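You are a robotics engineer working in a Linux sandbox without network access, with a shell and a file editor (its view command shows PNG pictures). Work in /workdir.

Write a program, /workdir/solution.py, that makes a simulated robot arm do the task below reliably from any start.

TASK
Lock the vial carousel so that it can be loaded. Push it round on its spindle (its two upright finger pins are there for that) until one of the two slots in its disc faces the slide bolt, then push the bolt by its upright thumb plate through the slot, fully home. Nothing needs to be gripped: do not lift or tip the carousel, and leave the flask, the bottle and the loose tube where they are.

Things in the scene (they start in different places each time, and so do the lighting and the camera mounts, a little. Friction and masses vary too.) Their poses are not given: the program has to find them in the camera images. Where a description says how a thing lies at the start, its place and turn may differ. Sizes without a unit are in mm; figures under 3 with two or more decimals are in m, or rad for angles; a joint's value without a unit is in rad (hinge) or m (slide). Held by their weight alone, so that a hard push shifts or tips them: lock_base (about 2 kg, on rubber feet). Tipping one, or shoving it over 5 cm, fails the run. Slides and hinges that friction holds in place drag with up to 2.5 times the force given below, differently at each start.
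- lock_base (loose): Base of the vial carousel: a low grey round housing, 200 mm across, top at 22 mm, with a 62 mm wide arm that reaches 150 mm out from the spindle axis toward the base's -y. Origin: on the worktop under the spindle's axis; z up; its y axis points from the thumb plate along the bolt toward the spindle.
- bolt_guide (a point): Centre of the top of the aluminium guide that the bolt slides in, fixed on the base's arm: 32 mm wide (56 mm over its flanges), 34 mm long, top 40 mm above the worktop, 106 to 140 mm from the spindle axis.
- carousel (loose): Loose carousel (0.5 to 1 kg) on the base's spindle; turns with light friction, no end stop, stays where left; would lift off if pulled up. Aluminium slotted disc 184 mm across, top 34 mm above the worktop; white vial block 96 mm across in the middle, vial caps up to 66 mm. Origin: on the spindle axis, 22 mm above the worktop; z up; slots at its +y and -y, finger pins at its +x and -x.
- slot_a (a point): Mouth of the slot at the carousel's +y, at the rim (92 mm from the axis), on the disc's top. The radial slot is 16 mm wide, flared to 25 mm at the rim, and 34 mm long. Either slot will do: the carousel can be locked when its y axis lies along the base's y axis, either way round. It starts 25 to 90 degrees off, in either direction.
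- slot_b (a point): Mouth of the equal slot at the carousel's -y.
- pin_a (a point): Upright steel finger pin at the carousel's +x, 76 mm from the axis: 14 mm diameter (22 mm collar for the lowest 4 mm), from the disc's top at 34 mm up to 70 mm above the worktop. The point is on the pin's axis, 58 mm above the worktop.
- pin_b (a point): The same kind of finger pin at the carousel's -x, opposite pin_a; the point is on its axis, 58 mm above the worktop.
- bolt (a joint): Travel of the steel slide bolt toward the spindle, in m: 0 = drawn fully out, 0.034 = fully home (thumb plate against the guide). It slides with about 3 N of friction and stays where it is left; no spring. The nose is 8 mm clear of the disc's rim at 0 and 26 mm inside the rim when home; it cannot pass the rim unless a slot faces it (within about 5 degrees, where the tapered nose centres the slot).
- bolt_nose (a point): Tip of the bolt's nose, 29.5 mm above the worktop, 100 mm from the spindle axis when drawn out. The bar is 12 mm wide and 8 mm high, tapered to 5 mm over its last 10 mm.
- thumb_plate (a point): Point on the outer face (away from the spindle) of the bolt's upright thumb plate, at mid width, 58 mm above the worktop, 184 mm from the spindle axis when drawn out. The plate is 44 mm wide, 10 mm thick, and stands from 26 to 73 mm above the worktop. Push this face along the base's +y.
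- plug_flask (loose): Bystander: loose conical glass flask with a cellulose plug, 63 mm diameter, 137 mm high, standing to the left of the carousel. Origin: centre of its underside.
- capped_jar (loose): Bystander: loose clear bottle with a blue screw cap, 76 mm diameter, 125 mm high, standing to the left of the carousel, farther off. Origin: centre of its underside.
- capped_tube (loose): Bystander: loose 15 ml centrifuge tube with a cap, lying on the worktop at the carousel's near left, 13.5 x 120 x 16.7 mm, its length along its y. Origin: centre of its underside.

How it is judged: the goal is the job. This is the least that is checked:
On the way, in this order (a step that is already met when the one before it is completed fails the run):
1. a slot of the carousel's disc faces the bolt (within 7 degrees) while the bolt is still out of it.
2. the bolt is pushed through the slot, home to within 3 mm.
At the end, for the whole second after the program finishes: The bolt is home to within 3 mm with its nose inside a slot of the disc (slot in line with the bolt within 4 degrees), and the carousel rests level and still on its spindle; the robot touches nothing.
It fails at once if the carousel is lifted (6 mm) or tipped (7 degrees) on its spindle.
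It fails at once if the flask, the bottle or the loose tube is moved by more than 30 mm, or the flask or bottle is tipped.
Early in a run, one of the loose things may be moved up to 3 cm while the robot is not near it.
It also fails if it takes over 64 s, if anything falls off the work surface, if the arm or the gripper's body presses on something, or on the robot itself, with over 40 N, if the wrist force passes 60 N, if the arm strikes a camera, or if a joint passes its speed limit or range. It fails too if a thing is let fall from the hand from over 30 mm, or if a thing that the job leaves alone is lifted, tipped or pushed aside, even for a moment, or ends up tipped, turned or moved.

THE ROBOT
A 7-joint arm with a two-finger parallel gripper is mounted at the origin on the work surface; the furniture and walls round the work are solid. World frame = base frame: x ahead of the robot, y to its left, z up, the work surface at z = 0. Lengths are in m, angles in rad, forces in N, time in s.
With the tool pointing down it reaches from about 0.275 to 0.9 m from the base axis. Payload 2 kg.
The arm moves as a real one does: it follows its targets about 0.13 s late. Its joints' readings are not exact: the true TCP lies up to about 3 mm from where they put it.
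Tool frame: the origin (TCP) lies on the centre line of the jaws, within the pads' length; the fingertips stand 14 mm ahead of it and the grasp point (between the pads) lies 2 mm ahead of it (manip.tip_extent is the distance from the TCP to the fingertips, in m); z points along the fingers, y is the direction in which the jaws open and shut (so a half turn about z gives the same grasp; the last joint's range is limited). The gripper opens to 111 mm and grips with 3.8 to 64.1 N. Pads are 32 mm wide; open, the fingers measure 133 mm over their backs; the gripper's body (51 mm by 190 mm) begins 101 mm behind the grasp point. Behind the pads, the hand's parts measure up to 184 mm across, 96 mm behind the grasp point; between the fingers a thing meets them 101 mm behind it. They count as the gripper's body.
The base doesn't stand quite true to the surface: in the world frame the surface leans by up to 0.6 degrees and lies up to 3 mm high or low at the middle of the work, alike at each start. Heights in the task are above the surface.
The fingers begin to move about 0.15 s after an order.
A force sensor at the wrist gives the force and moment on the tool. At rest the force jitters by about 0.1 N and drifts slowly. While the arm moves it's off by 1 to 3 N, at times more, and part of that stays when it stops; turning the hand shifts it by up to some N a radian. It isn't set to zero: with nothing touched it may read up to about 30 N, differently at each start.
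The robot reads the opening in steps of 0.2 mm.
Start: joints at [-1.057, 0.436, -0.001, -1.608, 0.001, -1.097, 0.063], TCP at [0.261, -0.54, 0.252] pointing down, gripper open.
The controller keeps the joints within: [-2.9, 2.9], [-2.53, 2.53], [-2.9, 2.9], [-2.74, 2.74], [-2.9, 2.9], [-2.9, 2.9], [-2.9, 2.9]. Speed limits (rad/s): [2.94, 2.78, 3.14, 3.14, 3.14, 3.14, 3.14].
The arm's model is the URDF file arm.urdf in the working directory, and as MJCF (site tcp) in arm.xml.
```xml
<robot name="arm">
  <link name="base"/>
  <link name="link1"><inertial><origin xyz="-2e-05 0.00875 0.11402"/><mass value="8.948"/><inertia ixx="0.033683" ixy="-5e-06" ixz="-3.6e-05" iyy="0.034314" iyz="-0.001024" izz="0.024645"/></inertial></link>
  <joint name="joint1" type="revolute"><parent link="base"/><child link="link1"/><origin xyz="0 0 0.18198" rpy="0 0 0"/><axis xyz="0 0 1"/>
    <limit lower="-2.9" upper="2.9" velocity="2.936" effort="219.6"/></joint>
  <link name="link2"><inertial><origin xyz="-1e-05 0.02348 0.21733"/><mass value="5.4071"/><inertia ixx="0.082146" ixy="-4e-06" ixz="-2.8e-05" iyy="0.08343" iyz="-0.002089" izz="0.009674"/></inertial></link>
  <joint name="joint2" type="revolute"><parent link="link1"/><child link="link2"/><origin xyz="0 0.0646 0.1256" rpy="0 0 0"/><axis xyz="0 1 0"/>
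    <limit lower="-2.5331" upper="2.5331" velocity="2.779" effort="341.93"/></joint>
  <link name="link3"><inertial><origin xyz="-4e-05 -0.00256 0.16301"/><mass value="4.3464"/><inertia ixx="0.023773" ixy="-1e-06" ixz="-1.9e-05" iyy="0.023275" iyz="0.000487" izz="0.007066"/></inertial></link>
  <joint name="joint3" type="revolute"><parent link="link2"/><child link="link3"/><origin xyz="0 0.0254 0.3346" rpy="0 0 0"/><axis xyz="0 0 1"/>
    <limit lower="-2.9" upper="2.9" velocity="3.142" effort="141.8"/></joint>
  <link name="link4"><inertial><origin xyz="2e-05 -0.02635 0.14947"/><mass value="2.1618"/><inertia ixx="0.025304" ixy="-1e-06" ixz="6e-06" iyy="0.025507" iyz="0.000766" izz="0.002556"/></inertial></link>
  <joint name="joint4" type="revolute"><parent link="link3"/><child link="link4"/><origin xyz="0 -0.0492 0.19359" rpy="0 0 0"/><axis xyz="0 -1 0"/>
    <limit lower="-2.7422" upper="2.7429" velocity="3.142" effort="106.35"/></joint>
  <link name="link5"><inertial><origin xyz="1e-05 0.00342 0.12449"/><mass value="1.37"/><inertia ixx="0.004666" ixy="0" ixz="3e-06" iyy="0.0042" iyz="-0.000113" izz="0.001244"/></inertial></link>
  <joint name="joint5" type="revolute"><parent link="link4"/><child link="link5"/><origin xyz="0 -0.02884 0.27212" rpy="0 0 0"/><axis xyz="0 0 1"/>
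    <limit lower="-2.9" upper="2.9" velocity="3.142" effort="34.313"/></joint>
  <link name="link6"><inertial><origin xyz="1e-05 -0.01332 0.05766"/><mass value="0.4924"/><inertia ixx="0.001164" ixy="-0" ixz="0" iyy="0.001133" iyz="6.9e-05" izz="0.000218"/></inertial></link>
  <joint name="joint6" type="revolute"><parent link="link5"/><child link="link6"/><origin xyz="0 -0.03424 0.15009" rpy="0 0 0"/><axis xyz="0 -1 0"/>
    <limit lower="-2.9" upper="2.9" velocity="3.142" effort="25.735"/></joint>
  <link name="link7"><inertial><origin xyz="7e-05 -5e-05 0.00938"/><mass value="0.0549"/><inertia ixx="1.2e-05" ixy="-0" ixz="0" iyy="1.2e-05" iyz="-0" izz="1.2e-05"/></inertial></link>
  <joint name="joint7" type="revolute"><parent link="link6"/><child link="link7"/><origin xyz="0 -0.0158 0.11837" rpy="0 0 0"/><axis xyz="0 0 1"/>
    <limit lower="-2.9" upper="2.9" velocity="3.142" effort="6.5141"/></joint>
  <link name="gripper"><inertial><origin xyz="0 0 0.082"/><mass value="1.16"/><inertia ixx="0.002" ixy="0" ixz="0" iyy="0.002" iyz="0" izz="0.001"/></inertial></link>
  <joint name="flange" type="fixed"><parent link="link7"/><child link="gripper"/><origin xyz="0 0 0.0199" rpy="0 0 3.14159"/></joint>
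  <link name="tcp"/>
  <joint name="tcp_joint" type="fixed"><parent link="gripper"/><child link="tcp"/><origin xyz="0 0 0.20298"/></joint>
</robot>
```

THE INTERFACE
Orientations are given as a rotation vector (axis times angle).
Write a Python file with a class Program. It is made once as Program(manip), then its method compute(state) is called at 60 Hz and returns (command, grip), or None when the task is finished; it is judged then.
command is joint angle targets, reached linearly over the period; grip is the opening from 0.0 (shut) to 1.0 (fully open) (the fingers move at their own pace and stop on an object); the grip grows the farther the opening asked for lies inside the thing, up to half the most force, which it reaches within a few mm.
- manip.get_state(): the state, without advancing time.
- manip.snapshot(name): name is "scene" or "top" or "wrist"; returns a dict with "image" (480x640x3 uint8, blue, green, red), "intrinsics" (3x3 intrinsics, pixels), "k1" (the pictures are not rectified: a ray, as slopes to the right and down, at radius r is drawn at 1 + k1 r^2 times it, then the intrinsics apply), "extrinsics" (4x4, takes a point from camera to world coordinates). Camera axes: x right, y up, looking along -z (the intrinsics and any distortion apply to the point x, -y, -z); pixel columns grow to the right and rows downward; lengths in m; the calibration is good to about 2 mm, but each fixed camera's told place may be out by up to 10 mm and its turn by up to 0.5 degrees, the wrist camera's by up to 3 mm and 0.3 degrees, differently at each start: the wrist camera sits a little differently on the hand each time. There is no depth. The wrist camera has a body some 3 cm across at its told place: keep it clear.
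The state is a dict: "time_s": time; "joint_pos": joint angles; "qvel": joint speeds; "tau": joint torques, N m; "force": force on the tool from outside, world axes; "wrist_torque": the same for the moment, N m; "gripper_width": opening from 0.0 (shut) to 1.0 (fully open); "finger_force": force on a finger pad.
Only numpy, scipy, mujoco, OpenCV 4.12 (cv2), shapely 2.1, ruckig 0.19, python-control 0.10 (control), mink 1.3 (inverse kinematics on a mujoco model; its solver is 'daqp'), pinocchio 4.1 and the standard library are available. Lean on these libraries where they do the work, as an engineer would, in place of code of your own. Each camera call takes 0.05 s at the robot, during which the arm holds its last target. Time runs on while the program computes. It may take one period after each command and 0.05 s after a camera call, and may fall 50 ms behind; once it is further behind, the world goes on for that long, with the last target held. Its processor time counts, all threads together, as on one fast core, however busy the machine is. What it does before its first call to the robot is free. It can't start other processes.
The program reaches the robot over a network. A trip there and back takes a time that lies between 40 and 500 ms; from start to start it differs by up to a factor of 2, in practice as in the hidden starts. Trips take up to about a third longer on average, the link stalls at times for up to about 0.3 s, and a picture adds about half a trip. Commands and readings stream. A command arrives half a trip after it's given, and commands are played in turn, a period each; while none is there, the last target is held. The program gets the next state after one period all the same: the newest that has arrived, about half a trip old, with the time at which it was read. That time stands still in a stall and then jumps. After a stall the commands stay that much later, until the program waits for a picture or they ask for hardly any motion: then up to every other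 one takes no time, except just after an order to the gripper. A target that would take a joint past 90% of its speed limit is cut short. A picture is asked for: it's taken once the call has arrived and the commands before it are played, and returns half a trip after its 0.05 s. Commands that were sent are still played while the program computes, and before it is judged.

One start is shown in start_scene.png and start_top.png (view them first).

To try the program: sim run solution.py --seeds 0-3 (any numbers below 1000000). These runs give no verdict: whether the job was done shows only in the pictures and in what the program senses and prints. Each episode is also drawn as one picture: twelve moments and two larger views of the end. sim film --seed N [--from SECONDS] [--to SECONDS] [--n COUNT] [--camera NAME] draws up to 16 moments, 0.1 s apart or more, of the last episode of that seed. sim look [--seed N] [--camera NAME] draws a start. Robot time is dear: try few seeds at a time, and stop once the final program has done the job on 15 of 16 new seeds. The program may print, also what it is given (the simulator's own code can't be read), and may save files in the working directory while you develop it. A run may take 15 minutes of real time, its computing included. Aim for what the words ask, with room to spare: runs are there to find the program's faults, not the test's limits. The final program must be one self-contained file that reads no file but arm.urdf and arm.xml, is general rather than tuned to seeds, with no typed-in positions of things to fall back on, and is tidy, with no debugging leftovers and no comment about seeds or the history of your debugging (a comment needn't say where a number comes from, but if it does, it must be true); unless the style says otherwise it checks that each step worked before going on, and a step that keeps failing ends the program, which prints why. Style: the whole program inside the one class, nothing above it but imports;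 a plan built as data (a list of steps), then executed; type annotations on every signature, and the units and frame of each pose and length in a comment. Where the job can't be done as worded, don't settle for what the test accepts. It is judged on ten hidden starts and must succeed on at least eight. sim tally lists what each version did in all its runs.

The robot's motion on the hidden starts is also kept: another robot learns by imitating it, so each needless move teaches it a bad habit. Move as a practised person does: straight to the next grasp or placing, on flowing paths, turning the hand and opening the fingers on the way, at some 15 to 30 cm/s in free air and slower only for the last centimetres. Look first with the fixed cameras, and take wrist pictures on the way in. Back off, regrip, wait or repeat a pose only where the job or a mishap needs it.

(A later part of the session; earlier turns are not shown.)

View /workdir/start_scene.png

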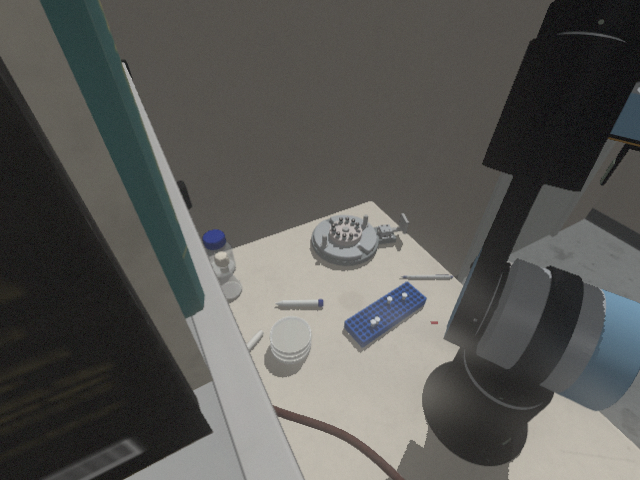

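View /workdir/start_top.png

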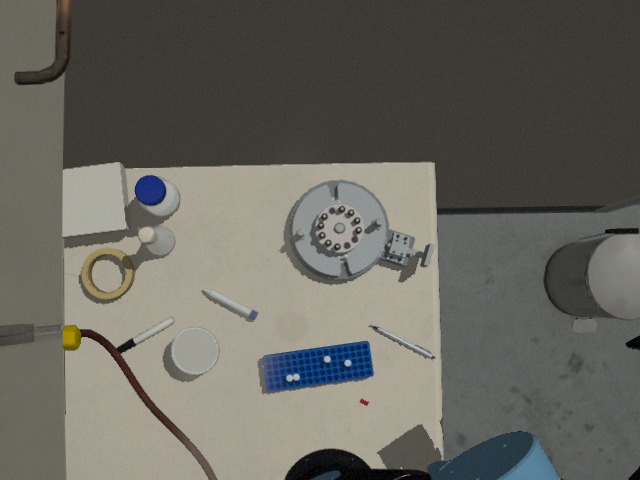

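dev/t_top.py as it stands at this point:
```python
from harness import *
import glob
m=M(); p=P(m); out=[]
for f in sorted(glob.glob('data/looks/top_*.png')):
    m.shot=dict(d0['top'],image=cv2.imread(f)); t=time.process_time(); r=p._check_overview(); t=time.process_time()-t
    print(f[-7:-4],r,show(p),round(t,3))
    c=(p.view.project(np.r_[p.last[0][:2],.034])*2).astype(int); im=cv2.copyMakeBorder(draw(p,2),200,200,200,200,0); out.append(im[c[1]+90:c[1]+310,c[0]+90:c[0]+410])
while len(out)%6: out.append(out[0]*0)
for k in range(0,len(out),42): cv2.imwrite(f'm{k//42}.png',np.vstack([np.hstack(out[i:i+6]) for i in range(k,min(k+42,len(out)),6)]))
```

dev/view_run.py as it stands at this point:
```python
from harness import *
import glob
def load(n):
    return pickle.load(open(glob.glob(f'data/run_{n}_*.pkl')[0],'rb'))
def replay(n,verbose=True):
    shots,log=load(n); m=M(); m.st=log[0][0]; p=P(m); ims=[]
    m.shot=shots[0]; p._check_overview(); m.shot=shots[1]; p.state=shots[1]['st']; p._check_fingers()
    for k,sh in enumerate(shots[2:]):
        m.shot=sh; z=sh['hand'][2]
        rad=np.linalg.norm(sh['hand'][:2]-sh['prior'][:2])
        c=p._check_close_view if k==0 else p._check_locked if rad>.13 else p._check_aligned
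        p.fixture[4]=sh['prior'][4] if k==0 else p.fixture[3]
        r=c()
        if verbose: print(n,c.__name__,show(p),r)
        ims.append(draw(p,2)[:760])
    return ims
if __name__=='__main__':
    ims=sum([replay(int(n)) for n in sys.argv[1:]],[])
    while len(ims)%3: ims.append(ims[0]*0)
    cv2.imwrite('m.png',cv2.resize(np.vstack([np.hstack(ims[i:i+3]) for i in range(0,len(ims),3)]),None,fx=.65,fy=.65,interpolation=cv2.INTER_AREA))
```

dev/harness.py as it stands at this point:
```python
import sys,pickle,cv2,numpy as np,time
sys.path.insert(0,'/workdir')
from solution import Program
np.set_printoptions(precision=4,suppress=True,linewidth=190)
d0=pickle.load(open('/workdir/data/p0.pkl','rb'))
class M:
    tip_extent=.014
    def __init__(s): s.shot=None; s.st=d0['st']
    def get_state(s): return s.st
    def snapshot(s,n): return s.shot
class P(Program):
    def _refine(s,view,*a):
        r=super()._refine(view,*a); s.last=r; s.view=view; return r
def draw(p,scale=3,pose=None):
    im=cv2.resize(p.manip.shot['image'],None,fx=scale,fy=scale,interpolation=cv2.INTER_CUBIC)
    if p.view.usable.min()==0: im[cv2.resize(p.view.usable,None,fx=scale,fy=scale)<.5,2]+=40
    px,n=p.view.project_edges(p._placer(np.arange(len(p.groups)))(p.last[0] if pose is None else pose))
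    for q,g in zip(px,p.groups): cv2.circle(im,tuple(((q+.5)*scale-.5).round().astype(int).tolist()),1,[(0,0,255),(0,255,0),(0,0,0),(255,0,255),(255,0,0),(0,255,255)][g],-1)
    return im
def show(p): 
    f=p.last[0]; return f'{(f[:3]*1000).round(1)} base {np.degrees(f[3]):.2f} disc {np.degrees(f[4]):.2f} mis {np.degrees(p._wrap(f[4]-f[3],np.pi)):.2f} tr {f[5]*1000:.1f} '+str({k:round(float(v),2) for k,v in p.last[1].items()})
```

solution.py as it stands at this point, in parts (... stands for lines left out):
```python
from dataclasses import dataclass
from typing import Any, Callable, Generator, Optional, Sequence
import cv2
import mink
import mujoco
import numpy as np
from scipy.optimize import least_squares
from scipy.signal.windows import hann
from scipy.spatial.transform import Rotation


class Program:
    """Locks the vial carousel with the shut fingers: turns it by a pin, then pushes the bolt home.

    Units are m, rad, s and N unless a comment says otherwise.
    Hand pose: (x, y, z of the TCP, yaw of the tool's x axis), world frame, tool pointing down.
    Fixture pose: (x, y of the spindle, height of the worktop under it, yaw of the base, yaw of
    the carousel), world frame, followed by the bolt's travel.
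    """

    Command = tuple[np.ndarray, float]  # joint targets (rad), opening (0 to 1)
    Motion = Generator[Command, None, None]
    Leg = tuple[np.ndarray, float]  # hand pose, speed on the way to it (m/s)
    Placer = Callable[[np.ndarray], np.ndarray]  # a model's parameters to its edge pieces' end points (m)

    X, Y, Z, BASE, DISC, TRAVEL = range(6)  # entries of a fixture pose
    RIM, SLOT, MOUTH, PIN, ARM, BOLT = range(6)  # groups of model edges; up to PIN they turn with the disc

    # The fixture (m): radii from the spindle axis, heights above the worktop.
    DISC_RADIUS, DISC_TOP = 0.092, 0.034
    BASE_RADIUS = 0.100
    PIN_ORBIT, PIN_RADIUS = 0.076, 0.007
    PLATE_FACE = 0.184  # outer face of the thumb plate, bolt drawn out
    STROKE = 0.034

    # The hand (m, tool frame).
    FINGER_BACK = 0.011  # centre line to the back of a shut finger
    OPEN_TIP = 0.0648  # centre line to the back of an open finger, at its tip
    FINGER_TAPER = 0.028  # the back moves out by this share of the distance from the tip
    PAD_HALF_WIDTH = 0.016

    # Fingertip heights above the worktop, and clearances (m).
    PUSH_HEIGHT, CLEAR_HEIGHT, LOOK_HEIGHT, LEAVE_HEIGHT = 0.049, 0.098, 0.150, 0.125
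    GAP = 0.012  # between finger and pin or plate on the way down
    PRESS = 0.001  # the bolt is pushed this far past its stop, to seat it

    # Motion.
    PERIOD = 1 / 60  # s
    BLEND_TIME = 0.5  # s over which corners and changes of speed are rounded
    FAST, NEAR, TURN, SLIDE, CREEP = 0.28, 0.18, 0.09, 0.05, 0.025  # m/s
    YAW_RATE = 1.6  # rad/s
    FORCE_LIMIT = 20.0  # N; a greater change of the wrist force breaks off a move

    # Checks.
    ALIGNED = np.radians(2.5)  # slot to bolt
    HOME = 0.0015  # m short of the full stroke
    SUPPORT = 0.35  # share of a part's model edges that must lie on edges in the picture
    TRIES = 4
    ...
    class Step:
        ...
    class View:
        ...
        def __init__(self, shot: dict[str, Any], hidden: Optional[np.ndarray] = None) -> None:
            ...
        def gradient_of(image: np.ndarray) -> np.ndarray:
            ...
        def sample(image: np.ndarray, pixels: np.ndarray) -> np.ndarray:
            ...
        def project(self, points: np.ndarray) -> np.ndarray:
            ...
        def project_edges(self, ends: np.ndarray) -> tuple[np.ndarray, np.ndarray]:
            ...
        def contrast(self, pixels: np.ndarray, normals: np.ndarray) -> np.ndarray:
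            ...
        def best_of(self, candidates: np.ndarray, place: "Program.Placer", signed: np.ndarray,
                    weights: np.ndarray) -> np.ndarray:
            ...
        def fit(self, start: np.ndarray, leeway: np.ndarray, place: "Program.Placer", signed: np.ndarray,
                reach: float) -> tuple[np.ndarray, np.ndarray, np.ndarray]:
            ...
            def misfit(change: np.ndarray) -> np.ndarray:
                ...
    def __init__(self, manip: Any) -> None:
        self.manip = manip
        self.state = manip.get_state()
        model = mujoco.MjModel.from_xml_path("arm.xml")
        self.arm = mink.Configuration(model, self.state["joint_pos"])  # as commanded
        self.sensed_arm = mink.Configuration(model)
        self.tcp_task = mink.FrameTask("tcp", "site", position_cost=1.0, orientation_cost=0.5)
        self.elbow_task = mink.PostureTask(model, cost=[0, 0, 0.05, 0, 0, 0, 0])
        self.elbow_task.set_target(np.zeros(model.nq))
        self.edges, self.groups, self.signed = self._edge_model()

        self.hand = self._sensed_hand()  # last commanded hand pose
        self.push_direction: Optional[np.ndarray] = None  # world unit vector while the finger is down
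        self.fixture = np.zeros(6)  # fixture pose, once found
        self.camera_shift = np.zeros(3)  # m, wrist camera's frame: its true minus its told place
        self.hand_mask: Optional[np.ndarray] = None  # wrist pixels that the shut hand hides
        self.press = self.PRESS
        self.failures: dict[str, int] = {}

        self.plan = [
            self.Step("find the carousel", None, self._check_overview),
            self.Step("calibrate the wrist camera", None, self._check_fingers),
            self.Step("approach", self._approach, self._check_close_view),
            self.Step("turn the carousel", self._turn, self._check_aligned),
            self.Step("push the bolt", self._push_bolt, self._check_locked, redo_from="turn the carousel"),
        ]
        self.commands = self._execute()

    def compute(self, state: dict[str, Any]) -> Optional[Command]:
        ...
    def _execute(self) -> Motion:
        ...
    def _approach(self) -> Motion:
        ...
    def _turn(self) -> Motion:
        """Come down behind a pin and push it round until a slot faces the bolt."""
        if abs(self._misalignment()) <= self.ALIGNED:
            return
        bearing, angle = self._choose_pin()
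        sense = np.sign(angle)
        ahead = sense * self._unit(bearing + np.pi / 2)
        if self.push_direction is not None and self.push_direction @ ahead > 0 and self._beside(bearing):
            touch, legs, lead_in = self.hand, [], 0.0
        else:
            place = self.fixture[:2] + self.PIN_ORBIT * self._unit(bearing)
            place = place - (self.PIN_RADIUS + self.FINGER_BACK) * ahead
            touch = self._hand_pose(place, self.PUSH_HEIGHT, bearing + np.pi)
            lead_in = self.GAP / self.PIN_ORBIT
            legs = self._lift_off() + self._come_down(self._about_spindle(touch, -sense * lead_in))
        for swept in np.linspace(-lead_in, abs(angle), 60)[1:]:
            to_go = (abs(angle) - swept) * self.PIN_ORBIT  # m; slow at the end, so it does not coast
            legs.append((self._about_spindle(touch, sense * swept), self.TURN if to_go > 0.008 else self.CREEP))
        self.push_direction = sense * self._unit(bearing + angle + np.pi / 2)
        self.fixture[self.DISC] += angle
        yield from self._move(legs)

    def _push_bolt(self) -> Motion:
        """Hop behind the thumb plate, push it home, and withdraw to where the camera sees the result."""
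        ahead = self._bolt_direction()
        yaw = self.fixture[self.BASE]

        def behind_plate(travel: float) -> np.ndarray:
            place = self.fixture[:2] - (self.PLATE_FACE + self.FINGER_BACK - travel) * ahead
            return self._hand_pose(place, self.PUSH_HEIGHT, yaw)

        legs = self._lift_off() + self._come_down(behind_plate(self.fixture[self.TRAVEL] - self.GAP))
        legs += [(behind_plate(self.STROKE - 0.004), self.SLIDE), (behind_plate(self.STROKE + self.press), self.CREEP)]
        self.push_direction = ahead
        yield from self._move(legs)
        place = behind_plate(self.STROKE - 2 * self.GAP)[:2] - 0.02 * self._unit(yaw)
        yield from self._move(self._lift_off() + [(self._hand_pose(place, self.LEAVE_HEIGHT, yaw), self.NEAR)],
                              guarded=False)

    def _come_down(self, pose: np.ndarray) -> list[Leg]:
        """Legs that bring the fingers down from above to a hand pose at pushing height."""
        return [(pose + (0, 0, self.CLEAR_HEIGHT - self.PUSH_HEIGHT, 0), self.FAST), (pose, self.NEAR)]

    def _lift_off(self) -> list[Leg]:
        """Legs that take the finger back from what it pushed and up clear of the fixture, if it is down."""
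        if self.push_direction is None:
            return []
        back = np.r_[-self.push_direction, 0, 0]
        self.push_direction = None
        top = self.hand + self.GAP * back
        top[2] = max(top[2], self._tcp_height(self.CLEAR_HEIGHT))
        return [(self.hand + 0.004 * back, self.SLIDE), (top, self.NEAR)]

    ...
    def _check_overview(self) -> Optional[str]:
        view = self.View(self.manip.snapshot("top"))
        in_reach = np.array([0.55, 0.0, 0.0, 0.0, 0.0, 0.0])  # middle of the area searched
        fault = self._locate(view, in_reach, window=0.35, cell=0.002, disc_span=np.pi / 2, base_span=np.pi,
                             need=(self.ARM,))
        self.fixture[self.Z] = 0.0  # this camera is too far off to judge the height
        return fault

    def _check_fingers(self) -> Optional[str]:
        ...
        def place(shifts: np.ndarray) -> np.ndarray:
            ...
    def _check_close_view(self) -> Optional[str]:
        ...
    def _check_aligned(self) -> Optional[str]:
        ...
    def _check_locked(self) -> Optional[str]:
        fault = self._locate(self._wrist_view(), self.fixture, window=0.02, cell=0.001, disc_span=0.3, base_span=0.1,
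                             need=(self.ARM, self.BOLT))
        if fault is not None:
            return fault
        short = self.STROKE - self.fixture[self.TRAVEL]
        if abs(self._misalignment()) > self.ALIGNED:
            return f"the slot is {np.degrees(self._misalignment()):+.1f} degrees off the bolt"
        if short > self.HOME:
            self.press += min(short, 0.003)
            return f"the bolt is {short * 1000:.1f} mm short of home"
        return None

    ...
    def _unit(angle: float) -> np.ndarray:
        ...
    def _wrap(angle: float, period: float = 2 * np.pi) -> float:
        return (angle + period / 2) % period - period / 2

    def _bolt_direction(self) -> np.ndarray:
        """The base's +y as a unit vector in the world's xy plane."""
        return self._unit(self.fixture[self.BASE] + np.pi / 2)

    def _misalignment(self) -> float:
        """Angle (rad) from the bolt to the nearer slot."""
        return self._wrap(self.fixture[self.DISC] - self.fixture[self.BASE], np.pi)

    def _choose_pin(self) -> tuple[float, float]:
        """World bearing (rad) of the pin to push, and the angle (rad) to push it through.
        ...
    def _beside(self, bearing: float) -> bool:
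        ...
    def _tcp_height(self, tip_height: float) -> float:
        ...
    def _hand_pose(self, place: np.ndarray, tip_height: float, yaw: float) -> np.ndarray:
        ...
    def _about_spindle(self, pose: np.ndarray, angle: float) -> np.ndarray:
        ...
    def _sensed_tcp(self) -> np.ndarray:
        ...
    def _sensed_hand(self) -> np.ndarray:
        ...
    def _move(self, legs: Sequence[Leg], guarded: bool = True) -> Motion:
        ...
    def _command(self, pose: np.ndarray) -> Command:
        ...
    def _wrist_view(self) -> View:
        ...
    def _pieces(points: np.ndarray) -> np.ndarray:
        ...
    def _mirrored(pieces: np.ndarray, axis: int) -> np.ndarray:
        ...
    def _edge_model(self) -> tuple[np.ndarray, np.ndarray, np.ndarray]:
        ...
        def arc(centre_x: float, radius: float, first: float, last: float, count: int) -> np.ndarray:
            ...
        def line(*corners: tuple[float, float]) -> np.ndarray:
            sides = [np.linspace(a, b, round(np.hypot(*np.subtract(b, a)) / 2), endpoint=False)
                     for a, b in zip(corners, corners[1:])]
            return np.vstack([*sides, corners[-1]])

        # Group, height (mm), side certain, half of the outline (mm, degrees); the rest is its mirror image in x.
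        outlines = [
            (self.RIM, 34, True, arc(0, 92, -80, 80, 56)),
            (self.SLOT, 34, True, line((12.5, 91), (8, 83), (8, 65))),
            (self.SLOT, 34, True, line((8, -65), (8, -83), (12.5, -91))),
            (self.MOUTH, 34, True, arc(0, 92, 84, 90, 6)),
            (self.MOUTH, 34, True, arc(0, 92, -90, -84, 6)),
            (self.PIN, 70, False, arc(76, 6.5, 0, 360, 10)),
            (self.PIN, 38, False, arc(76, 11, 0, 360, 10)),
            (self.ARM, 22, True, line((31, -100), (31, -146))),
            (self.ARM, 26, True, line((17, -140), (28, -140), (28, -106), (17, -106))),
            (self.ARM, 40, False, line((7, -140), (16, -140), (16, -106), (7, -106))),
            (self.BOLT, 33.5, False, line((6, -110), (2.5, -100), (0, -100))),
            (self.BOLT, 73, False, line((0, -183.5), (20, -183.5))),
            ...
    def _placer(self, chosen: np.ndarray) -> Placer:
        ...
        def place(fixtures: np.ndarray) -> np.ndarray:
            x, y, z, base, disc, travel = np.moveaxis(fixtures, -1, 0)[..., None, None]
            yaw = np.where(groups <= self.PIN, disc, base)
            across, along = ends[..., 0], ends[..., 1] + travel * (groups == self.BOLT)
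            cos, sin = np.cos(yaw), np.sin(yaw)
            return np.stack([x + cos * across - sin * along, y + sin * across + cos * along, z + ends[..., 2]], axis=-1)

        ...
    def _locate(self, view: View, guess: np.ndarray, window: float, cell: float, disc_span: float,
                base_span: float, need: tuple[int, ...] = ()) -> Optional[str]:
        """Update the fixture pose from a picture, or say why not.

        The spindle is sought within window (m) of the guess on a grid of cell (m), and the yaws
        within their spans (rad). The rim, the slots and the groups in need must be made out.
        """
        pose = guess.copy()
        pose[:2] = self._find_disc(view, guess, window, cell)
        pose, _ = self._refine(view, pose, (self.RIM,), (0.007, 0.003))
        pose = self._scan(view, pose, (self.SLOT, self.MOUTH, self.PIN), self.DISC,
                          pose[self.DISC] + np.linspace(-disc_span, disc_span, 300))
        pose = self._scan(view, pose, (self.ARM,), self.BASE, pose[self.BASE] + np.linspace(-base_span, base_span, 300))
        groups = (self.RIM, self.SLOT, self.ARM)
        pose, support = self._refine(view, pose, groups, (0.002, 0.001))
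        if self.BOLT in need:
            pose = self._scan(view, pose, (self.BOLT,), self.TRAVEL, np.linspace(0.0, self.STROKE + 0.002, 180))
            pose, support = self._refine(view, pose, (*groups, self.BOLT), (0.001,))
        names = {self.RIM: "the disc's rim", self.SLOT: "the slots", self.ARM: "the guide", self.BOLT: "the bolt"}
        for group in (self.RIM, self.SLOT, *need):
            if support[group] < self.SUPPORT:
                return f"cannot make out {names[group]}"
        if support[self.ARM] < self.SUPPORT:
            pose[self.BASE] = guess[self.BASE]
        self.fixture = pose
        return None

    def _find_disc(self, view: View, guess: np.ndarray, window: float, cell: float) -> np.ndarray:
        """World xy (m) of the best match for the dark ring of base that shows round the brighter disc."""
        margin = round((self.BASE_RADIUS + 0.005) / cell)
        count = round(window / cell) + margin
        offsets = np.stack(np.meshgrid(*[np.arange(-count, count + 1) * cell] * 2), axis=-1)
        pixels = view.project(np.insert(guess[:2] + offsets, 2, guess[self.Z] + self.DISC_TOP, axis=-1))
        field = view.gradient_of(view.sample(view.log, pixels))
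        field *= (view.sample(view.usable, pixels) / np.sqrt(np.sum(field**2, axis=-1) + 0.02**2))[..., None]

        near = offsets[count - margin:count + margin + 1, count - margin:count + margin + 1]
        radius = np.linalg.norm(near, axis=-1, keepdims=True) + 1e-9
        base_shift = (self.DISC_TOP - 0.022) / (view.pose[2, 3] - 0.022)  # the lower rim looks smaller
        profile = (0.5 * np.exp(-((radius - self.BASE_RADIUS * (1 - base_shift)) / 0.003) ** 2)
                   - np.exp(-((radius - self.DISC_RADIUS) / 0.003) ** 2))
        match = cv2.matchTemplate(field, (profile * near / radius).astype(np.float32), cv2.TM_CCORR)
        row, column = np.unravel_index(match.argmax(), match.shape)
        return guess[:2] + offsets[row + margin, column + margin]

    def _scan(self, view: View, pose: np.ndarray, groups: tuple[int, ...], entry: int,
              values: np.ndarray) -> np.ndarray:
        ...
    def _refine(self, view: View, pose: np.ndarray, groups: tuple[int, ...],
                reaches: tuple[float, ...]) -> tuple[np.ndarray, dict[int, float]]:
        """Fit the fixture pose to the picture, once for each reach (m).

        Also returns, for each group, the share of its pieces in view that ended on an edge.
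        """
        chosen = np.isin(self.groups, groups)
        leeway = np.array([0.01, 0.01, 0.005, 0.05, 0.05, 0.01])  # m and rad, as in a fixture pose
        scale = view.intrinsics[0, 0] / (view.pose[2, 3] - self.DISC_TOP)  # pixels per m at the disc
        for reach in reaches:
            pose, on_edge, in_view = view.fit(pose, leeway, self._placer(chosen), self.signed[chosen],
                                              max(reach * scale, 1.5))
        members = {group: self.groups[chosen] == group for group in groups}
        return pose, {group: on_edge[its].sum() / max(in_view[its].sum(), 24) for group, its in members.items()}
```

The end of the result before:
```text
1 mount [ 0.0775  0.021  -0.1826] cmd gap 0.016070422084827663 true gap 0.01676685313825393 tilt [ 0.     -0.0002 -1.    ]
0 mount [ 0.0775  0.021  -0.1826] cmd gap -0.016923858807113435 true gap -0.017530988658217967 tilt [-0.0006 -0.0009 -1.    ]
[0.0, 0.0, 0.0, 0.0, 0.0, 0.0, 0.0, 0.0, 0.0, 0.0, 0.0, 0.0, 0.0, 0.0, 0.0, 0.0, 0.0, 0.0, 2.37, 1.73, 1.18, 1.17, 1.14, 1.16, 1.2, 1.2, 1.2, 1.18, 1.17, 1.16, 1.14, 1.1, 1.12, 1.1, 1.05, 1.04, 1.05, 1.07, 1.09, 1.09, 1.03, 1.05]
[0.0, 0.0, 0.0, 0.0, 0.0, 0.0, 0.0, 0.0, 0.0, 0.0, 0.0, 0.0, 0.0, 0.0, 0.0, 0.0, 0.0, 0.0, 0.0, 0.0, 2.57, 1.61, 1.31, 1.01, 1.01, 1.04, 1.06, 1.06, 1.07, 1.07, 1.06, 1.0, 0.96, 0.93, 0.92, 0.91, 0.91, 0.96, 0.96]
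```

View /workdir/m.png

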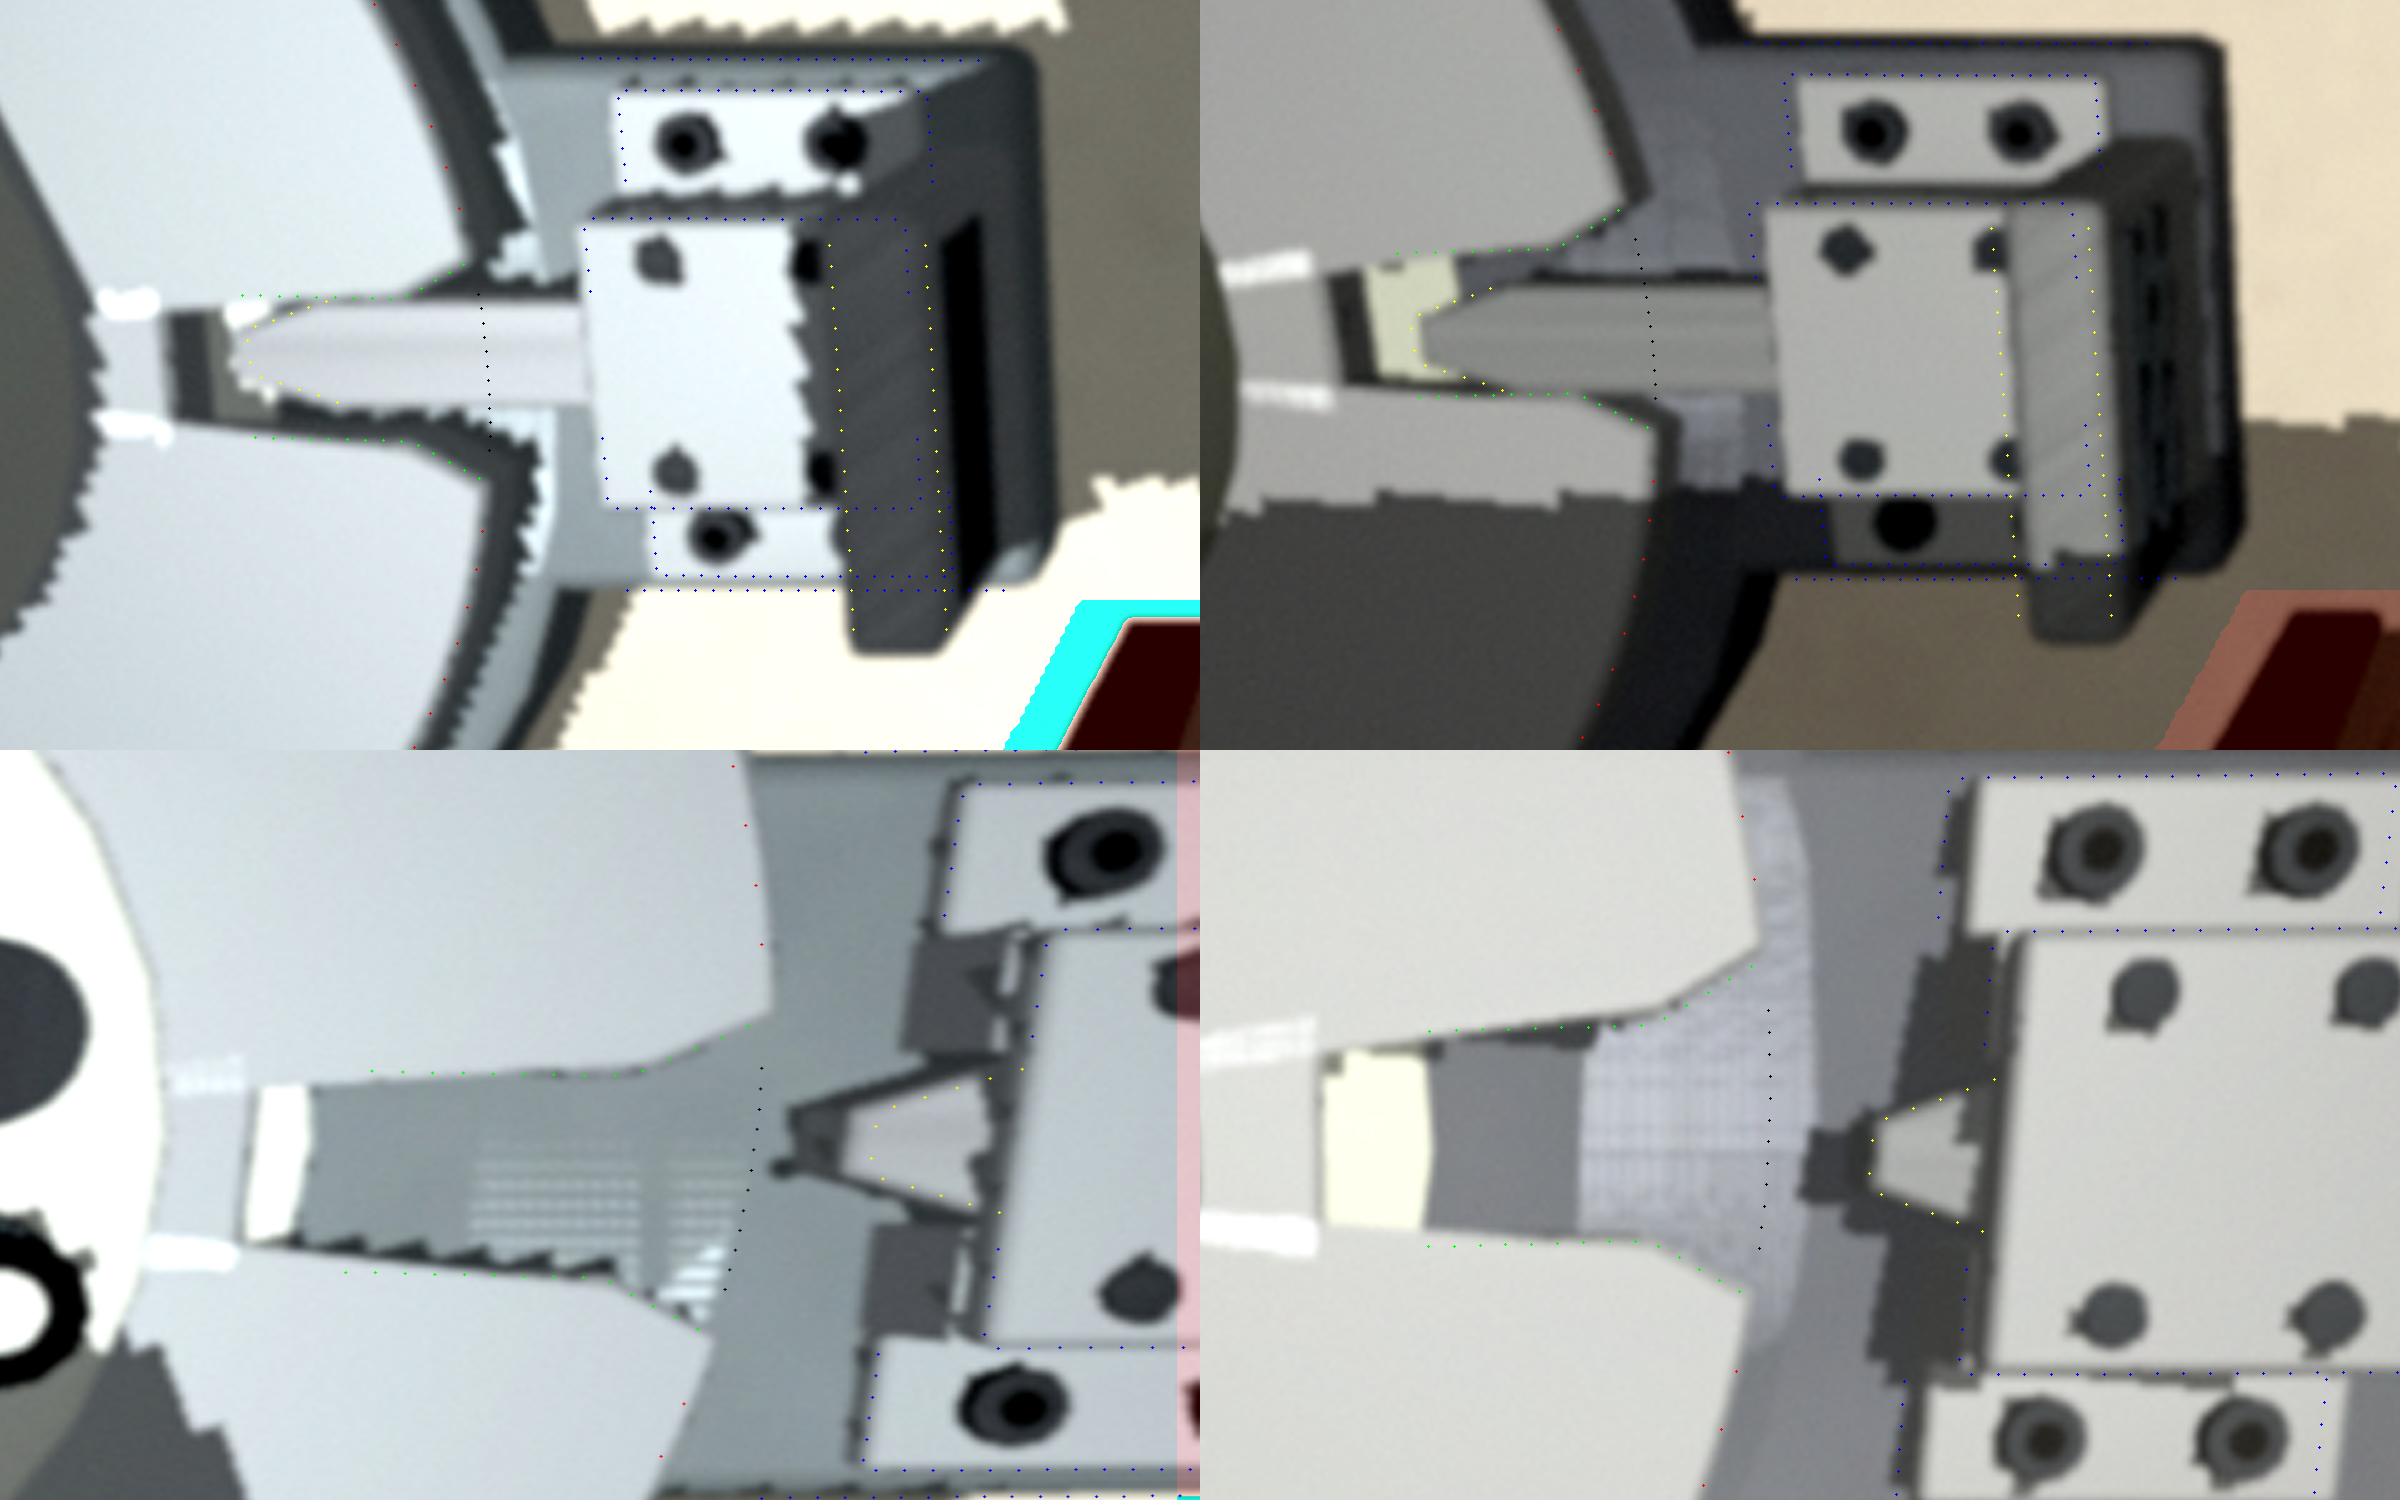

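```bash
cd /workdir; cat > dev/ed.py <<'E'
s=open('/workdir/solution.py').read()
def rep(a,b):
    global s
    assert s.count(a)==1,a
    s=s.replace(a,b)
def between(a,b,new):
    global s
    i=s.index(a); j=s.index(b,i) if b else len(s)
    s=s[:i]+new+s[j:]
def save(): open('/workdir/solution.py','w').write(s)
E
cat > dev/edit2.py <<'E'
from ed import *
rep('''    Fixture pose: (x, y of the spindle, height of the worktop under it, yaw of the base, yaw of
    the carousel), world frame, followed by the bolt's travel.
''','''    Fixture pose: (x, y of the disc's centre, z of the worktop under it, yaw of the base, yaw of
    the carousel) in the world frame, then two lengths along the base's +y: from the disc's centre
    to the spindle (the disc has some play), and the bolt's travel.
''')
rep("X, Y, Z, BASE, DISC, TRAVEL = range(6)","X, Y, Z, BASE, DISC, PLAY, TRAVEL = range(7)")
rep("FINGER_BACK = 0.011  # centre line to the back of a shut finger","FINGER_BACK = 0.010  # centre line to the back of a shut finger, where it pushes")
rep("    PRESS = 0.001  # the bolt is pushed this far past its stop, to seat it\n","    GIVE = 0.001  # every push goes this much further, for the give of the arm and the fixture\n")
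rep("FAST, NEAR, TURN, SLIDE, CREEP = 0.28, 0.18, 0.09, 0.05, 0.025","FAST, NEAR, TURN, SLIDE, CREEP = 0.28, 0.18, 0.10, 0.055, 0.025")
rep("FORCE_LIMIT = 20.0","FORCE_LIMIT = 15.0")
rep("self.fixture = np.zeros(6)","self.fixture = np.zeros(7)")
rep("        self.press = self.PRESS\n","        self.press = self.GIVE  # m past the bolt's stop that the finger is sent\n        self.push_end = self.hand  # hand pose at the end of the last push on the bolt\n")
between("            touch, legs, lead_in = self.hand","        self.push_direction = sense *",'''            touch, legs, first, last = self.hand, [], 0.0, abs(angle)
        else:
            place = self.fixture[:2] + self.PIN_ORBIT * self._unit(bearing)
            place = place - (self.PIN_RADIUS + self.FINGER_BACK) * ahead
            touch = self._hand_pose(place, self.PUSH_HEIGHT, bearing + np.pi)
            first, last = -self.GAP / self.PIN_ORBIT, abs(angle) + self.GIVE / self.PIN_ORBIT
            legs = self._lift_off() + self._come_down(self._about_spindle(touch, sense * first))
        legs += [(self._about_spindle(touch, sense * swept), self.TURN) for swept in np.linspace(first, last, 40)[1:]]
''')
between("        ahead = self._bolt_direction()\n        yaw","    def _come_down",'''        ahead = self._bolt_direction()
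        yaw = self.fixture[self.BASE]

        def behind_plate(travel: float) -> np.ndarray:
            return self._hand_pose(self._plate_touch() + travel * ahead, self.PUSH_HEIGHT, yaw)

        legs = self._lift_off() + self._come_down(behind_plate(self.fixture[self.TRAVEL] - self.GAP))
        legs += [(behind_plate(self.STROKE - 0.002), self.SLIDE), (behind_plate(self.STROKE + self.press), self.CREEP)]
        self.push_direction = ahead
        yield from self._move(legs)
        self.push_end = self.hand
        place = self.hand[:2] - 0.02 * (ahead + self._unit(yaw))
        yield from self._move(self._lift_off() + [(self._hand_pose(place, self.LEAVE_HEIGHT, yaw), self.NEAR)],
                              guarded=False)

''')
rep("(self.hand + 0.004 * back, self.SLIDE)","(self.hand + 0.004 * back, self.CREEP)")
rep("np.array([0.55, 0.0, 0.0, 0.0, 0.0, 0.0])","np.r_[0.55, np.zeros(6)]")
rep("        self.fixture[self.Z] = 0.0  # this camera is too far off to judge the height\n","        self.fixture[[self.Z, self.PLAY]] = 0.0  # this camera is too far off to judge these\n")
between("        fault = self._locate(self._wrist_view(), self.fixture, window=0.02, cell=0.001, disc_span=0.3","        short =",'''        view = self._wrist_view()
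        fault = self._locate(view, self.fixture, window=0.035, cell=0.001, disc_span=0.3, base_span=0.15)
        if fault is not None:
            return fault
        self._locate_bolt(view)
''')
rep('''    def _misalignment(self)''','''    def _plate_touch(self) -> np.ndarray:
        """World xy (m) of the TCP when the finger just touches the thumb plate of the drawn bolt."""
        return self.fixture[:2] + (self.fixture[self.PLAY] - self.PLATE_FACE - self.FINGER_BACK) * self._bolt_direction()

    def _misalignment(self)''')
rep("line((12.5, 91), (8, 83), (8, 65))","line((12.5, 91), (8.2, 83), (7.4, 65))")
rep("line((8, -65), (8, -83), (12.5, -91))","line((7.4, -65), (8.2, -83), (12.5, -91))")
between("            (self.ARM, 26","            (self.BOLT, 33.5",'''            (self.ARM, 26, True, line((28, -140), (28, -106), (17, -106))),
            (self.ARM, 40, False, line((16, -134), (16, -106))),
            (self.ARM, 40, True, line((16, -106), (0, -106))),
''')
between("            (self.BOLT, 73, False, line((0, -183.5)","        ]\n",'''            (self.BOLT, 73, False, line((0, -184), (20, -184))),
            (self.BOLT, 73, False, line((20, -174), (0, -174))),
''')
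rep("x, y, z, base, disc, travel = ","x, y, z, base, disc, play, travel = ")
rep("            across, along = ends[..., 0], ends[..., 1] + travel * (groups == self.BOLT)\n","            across = ends[..., 0]\n            along = ends[..., 1] + play * (groups > self.PIN) + travel * (groups == self.BOLT)\n")
between("        groups = (self.RIM, self.SLOT, self.ARM)\n","    def _find_disc",'''        pose, support = self._refine(view, pose, (self.RIM, self.SLOT, self.ARM), (0.0025, 0.001))
        if min(support[self.RIM], support[self.SLOT]) < self.SUPPORT:
            return "cannot make out the disc and its slots"
        if support[self.ARM] < self.SUPPORT:
            if need_guide:
                return "cannot make out the bolt's guide"
            pose[[self.BASE, self.PLAY]] = guess[[self.BASE, self.PLAY]]
        self.fixture = pose
        return None

    def _locate_bolt(self, view: View) -> None:
        """Set the bolt's travel: as far as the finger took it, or as the picture shows it near there."""
        pushed = (self.push_end[:2] - self._plate_touch()) @ self._bolt_direction() - self.GIVE
        self.fixture[self.TRAVEL] = np.clip(pushed, self.fixture[self.TRAVEL], self.STROKE)
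        travels = self.fixture[self.TRAVEL] + np.linspace(-0.004, 0.002, 40)
        pose = self._scan(view, self.fixture, (self.BOLT,), self.TRAVEL, travels)
        pose, support = self._refine(view, pose, (self.RIM, self.SLOT, self.ARM, self.BOLT), (0.001,))
        if support[self.BOLT] >= self.SUPPORT:
            self.fixture = pose

''')
rep("base_span: float, need: tuple[int, ...] = ())","base_span: float, need_guide: bool = False)")
rep("within their spans (rad). The rim, the slots and the groups in need must be made out.","within their spans (rad). If the guide does not show and is not needed, the base keeps its yaw.")
rep("need=(self.ARM,))","need_guide=True)")
rep("leeway = np.array([0.01, 0.01, 0.005, 0.05, 0.05, 0.01])","leeway = np.array([0.01, 0.01, 0.005, 0.05, 0.05, 0.002, 0.01])")
save()
E
python dev/edit2.py
sed -i 's/tr {f\[5\]\*1000:.1f}/play {f[5]*1000:.1f} tr {f[-1]*1000:.1f}/' dev/harness.py dev/logged.py
python - <<'E'
s=open('dev/view_run.py').read()
s=s.replace("        r=c()\n","""        if c==p._check_locked:
            a=p._bolt_direction(); hs=[l[2] for l in log[shots[k+1]['tick']:sh['tick']] if l[2][2]<.068 and np.linalg.norm(l[2][:2]-p.fixture[:2])>.13]
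            if hs: p.push_end=max(hs,key=lambda h:h[:2]@a)
        if c==p._check_aligned and rad<.13: f=p.fixture
        r=c()
        if c==p._check_aligned and k==1: stats(p,shots,log,sh,shots[k+3] if k+3<len(shots) else None)
""")
s=s.replace("def replay","""def stats(p,shots,log,sh,nx):
    if nx is None: return
    a=p._bolt_direction(); o=p._plate_touch(); rows=[]
    for st,_,h in log[sh['tick']:nx['tick']]:
        p.state=st; q=p._sensed_hand()
        if q[2]<.068 and np.linalg.norm(q[:2]-p.fixture[:2])>.13: rows.append(((q[:2]-o)@a*1000,st['finger_force'],(h[:2]-o)@a*1000))
    if not rows: return
    r=np.array(rows); i=np.argmax(r[:,1]>.3); sl=np.median(r[(r[:,0]>10)&(r[:,0]<28),1]); j=np.flatnonzero((r[:,0]>28)&(r[:,1]>sl+.5))
    tf=[l[0]['finger_force'] for l in log[shots[2]['tick']:sh['tick']]]
    print(f'    onset {r[i-1,0]:.1f}..{r[i,0]:.1f} slide {sl:.1f} stop',f'{r[j[0]-1,0]:.1f}..{r[j[0],0]:.1f}' if len(j) else 'NOT FELT',f'end {r[:,0].max():.1f} peak {r[:,1].max():.1f} | pin peak {max(tf):.1f} steady {tf[-1]:.1f}')
def replay""")
open('dev/view_run.py','w').write(s)
E
python dev/view_run.py 1 0; python dev/t_top.py | awk '{print $1,$2,$(NF-1),$(NF-3),$(NF-5)}' | column -c 200
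```

```text
1 _check_close_view [531.6 -41.6  -3.5] base -19.12 disc -79.31 mis -60.18 play -0.7 tr 0.0 {0: 0.97, 1: 0.71, 4: 0.79} None
    onset -0.7..0.5 slide 3.1 stop 32.7..33.0 end 33.0 peak 3.7 | pin peak 2.6 steady 0.9
1 _check_aligned [531.2 -42.2  -3.2] base -19.28 disc -21.00 mis -1.72 play 0.5 tr 0.0 {0: 0.88, 1: 0.62, 4: 0.83} None
1 _check_locked [530.1 -40.9  -5.8] base -19.29 disc -20.68 mis -1.39 play 0.8 tr 33.7 {0: 0.93, 1: 0.79, 4: 0.63, 5: 0.4} None
1 _check_locked [530.  -40.8  -5.9] base -19.24 disc -20.62 mis -1.38 play 0.8 tr 33.6 {0: 0.9, 1: 0.86, 4: 0.6, 5: 0.37} None
1 _check_locked [530.7 -40.5  -4. ] base -19.39 disc -20.79 mis -1.40 play 0.9 tr 33.5 {0: 1.0, 1: 0.79, 4: 0.63, 5: 0.35} None
1 _check_locked [530.5 -39.8  -5.1] base -19.34 disc -20.71 mis -1.37 play 0.8 tr 33.4 {0: 0.98, 1: 0.75, 4: 0.62, 5: 0.38} None
1 _check_locked [531.8 -35.8  -5.3] base -19.44 disc -20.79 mis -1.35 play 0.8 tr 32.2 {0: 0.95, 1: 0.82, 4: 0.65, 5: 0.4} the bolt is 1.8 mm short of home
0 _check_close_view [525.8 113.7  -2.8] base 7.57 disc 85.74 mis 78.17 play -0.7 tr 0.0 {0: 0.9, 1: 0.96, 4: 0.88} None
    onset -0.3..1.5 slide 2.2 stop 33.2..33.4 end 34.7 peak 6.1 | pin peak 2.5 steady 1.1
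0 _check_aligned [526.1 114.7  -3.4] base 7.89 disc 9.29 mis 1.40 play -2.1 tr 0.0 {0: 0.55, 1: 0.69, 4: 0.84} None
0 _check_locked [525.5 115.6  -2.8] base 7.92 disc 9.41 mis 1.49 play -1.5 tr 34.2 {0: 1.0, 1: 0.86, 4: 0.68, 5: 0.71} None
bash: column: command not found
```

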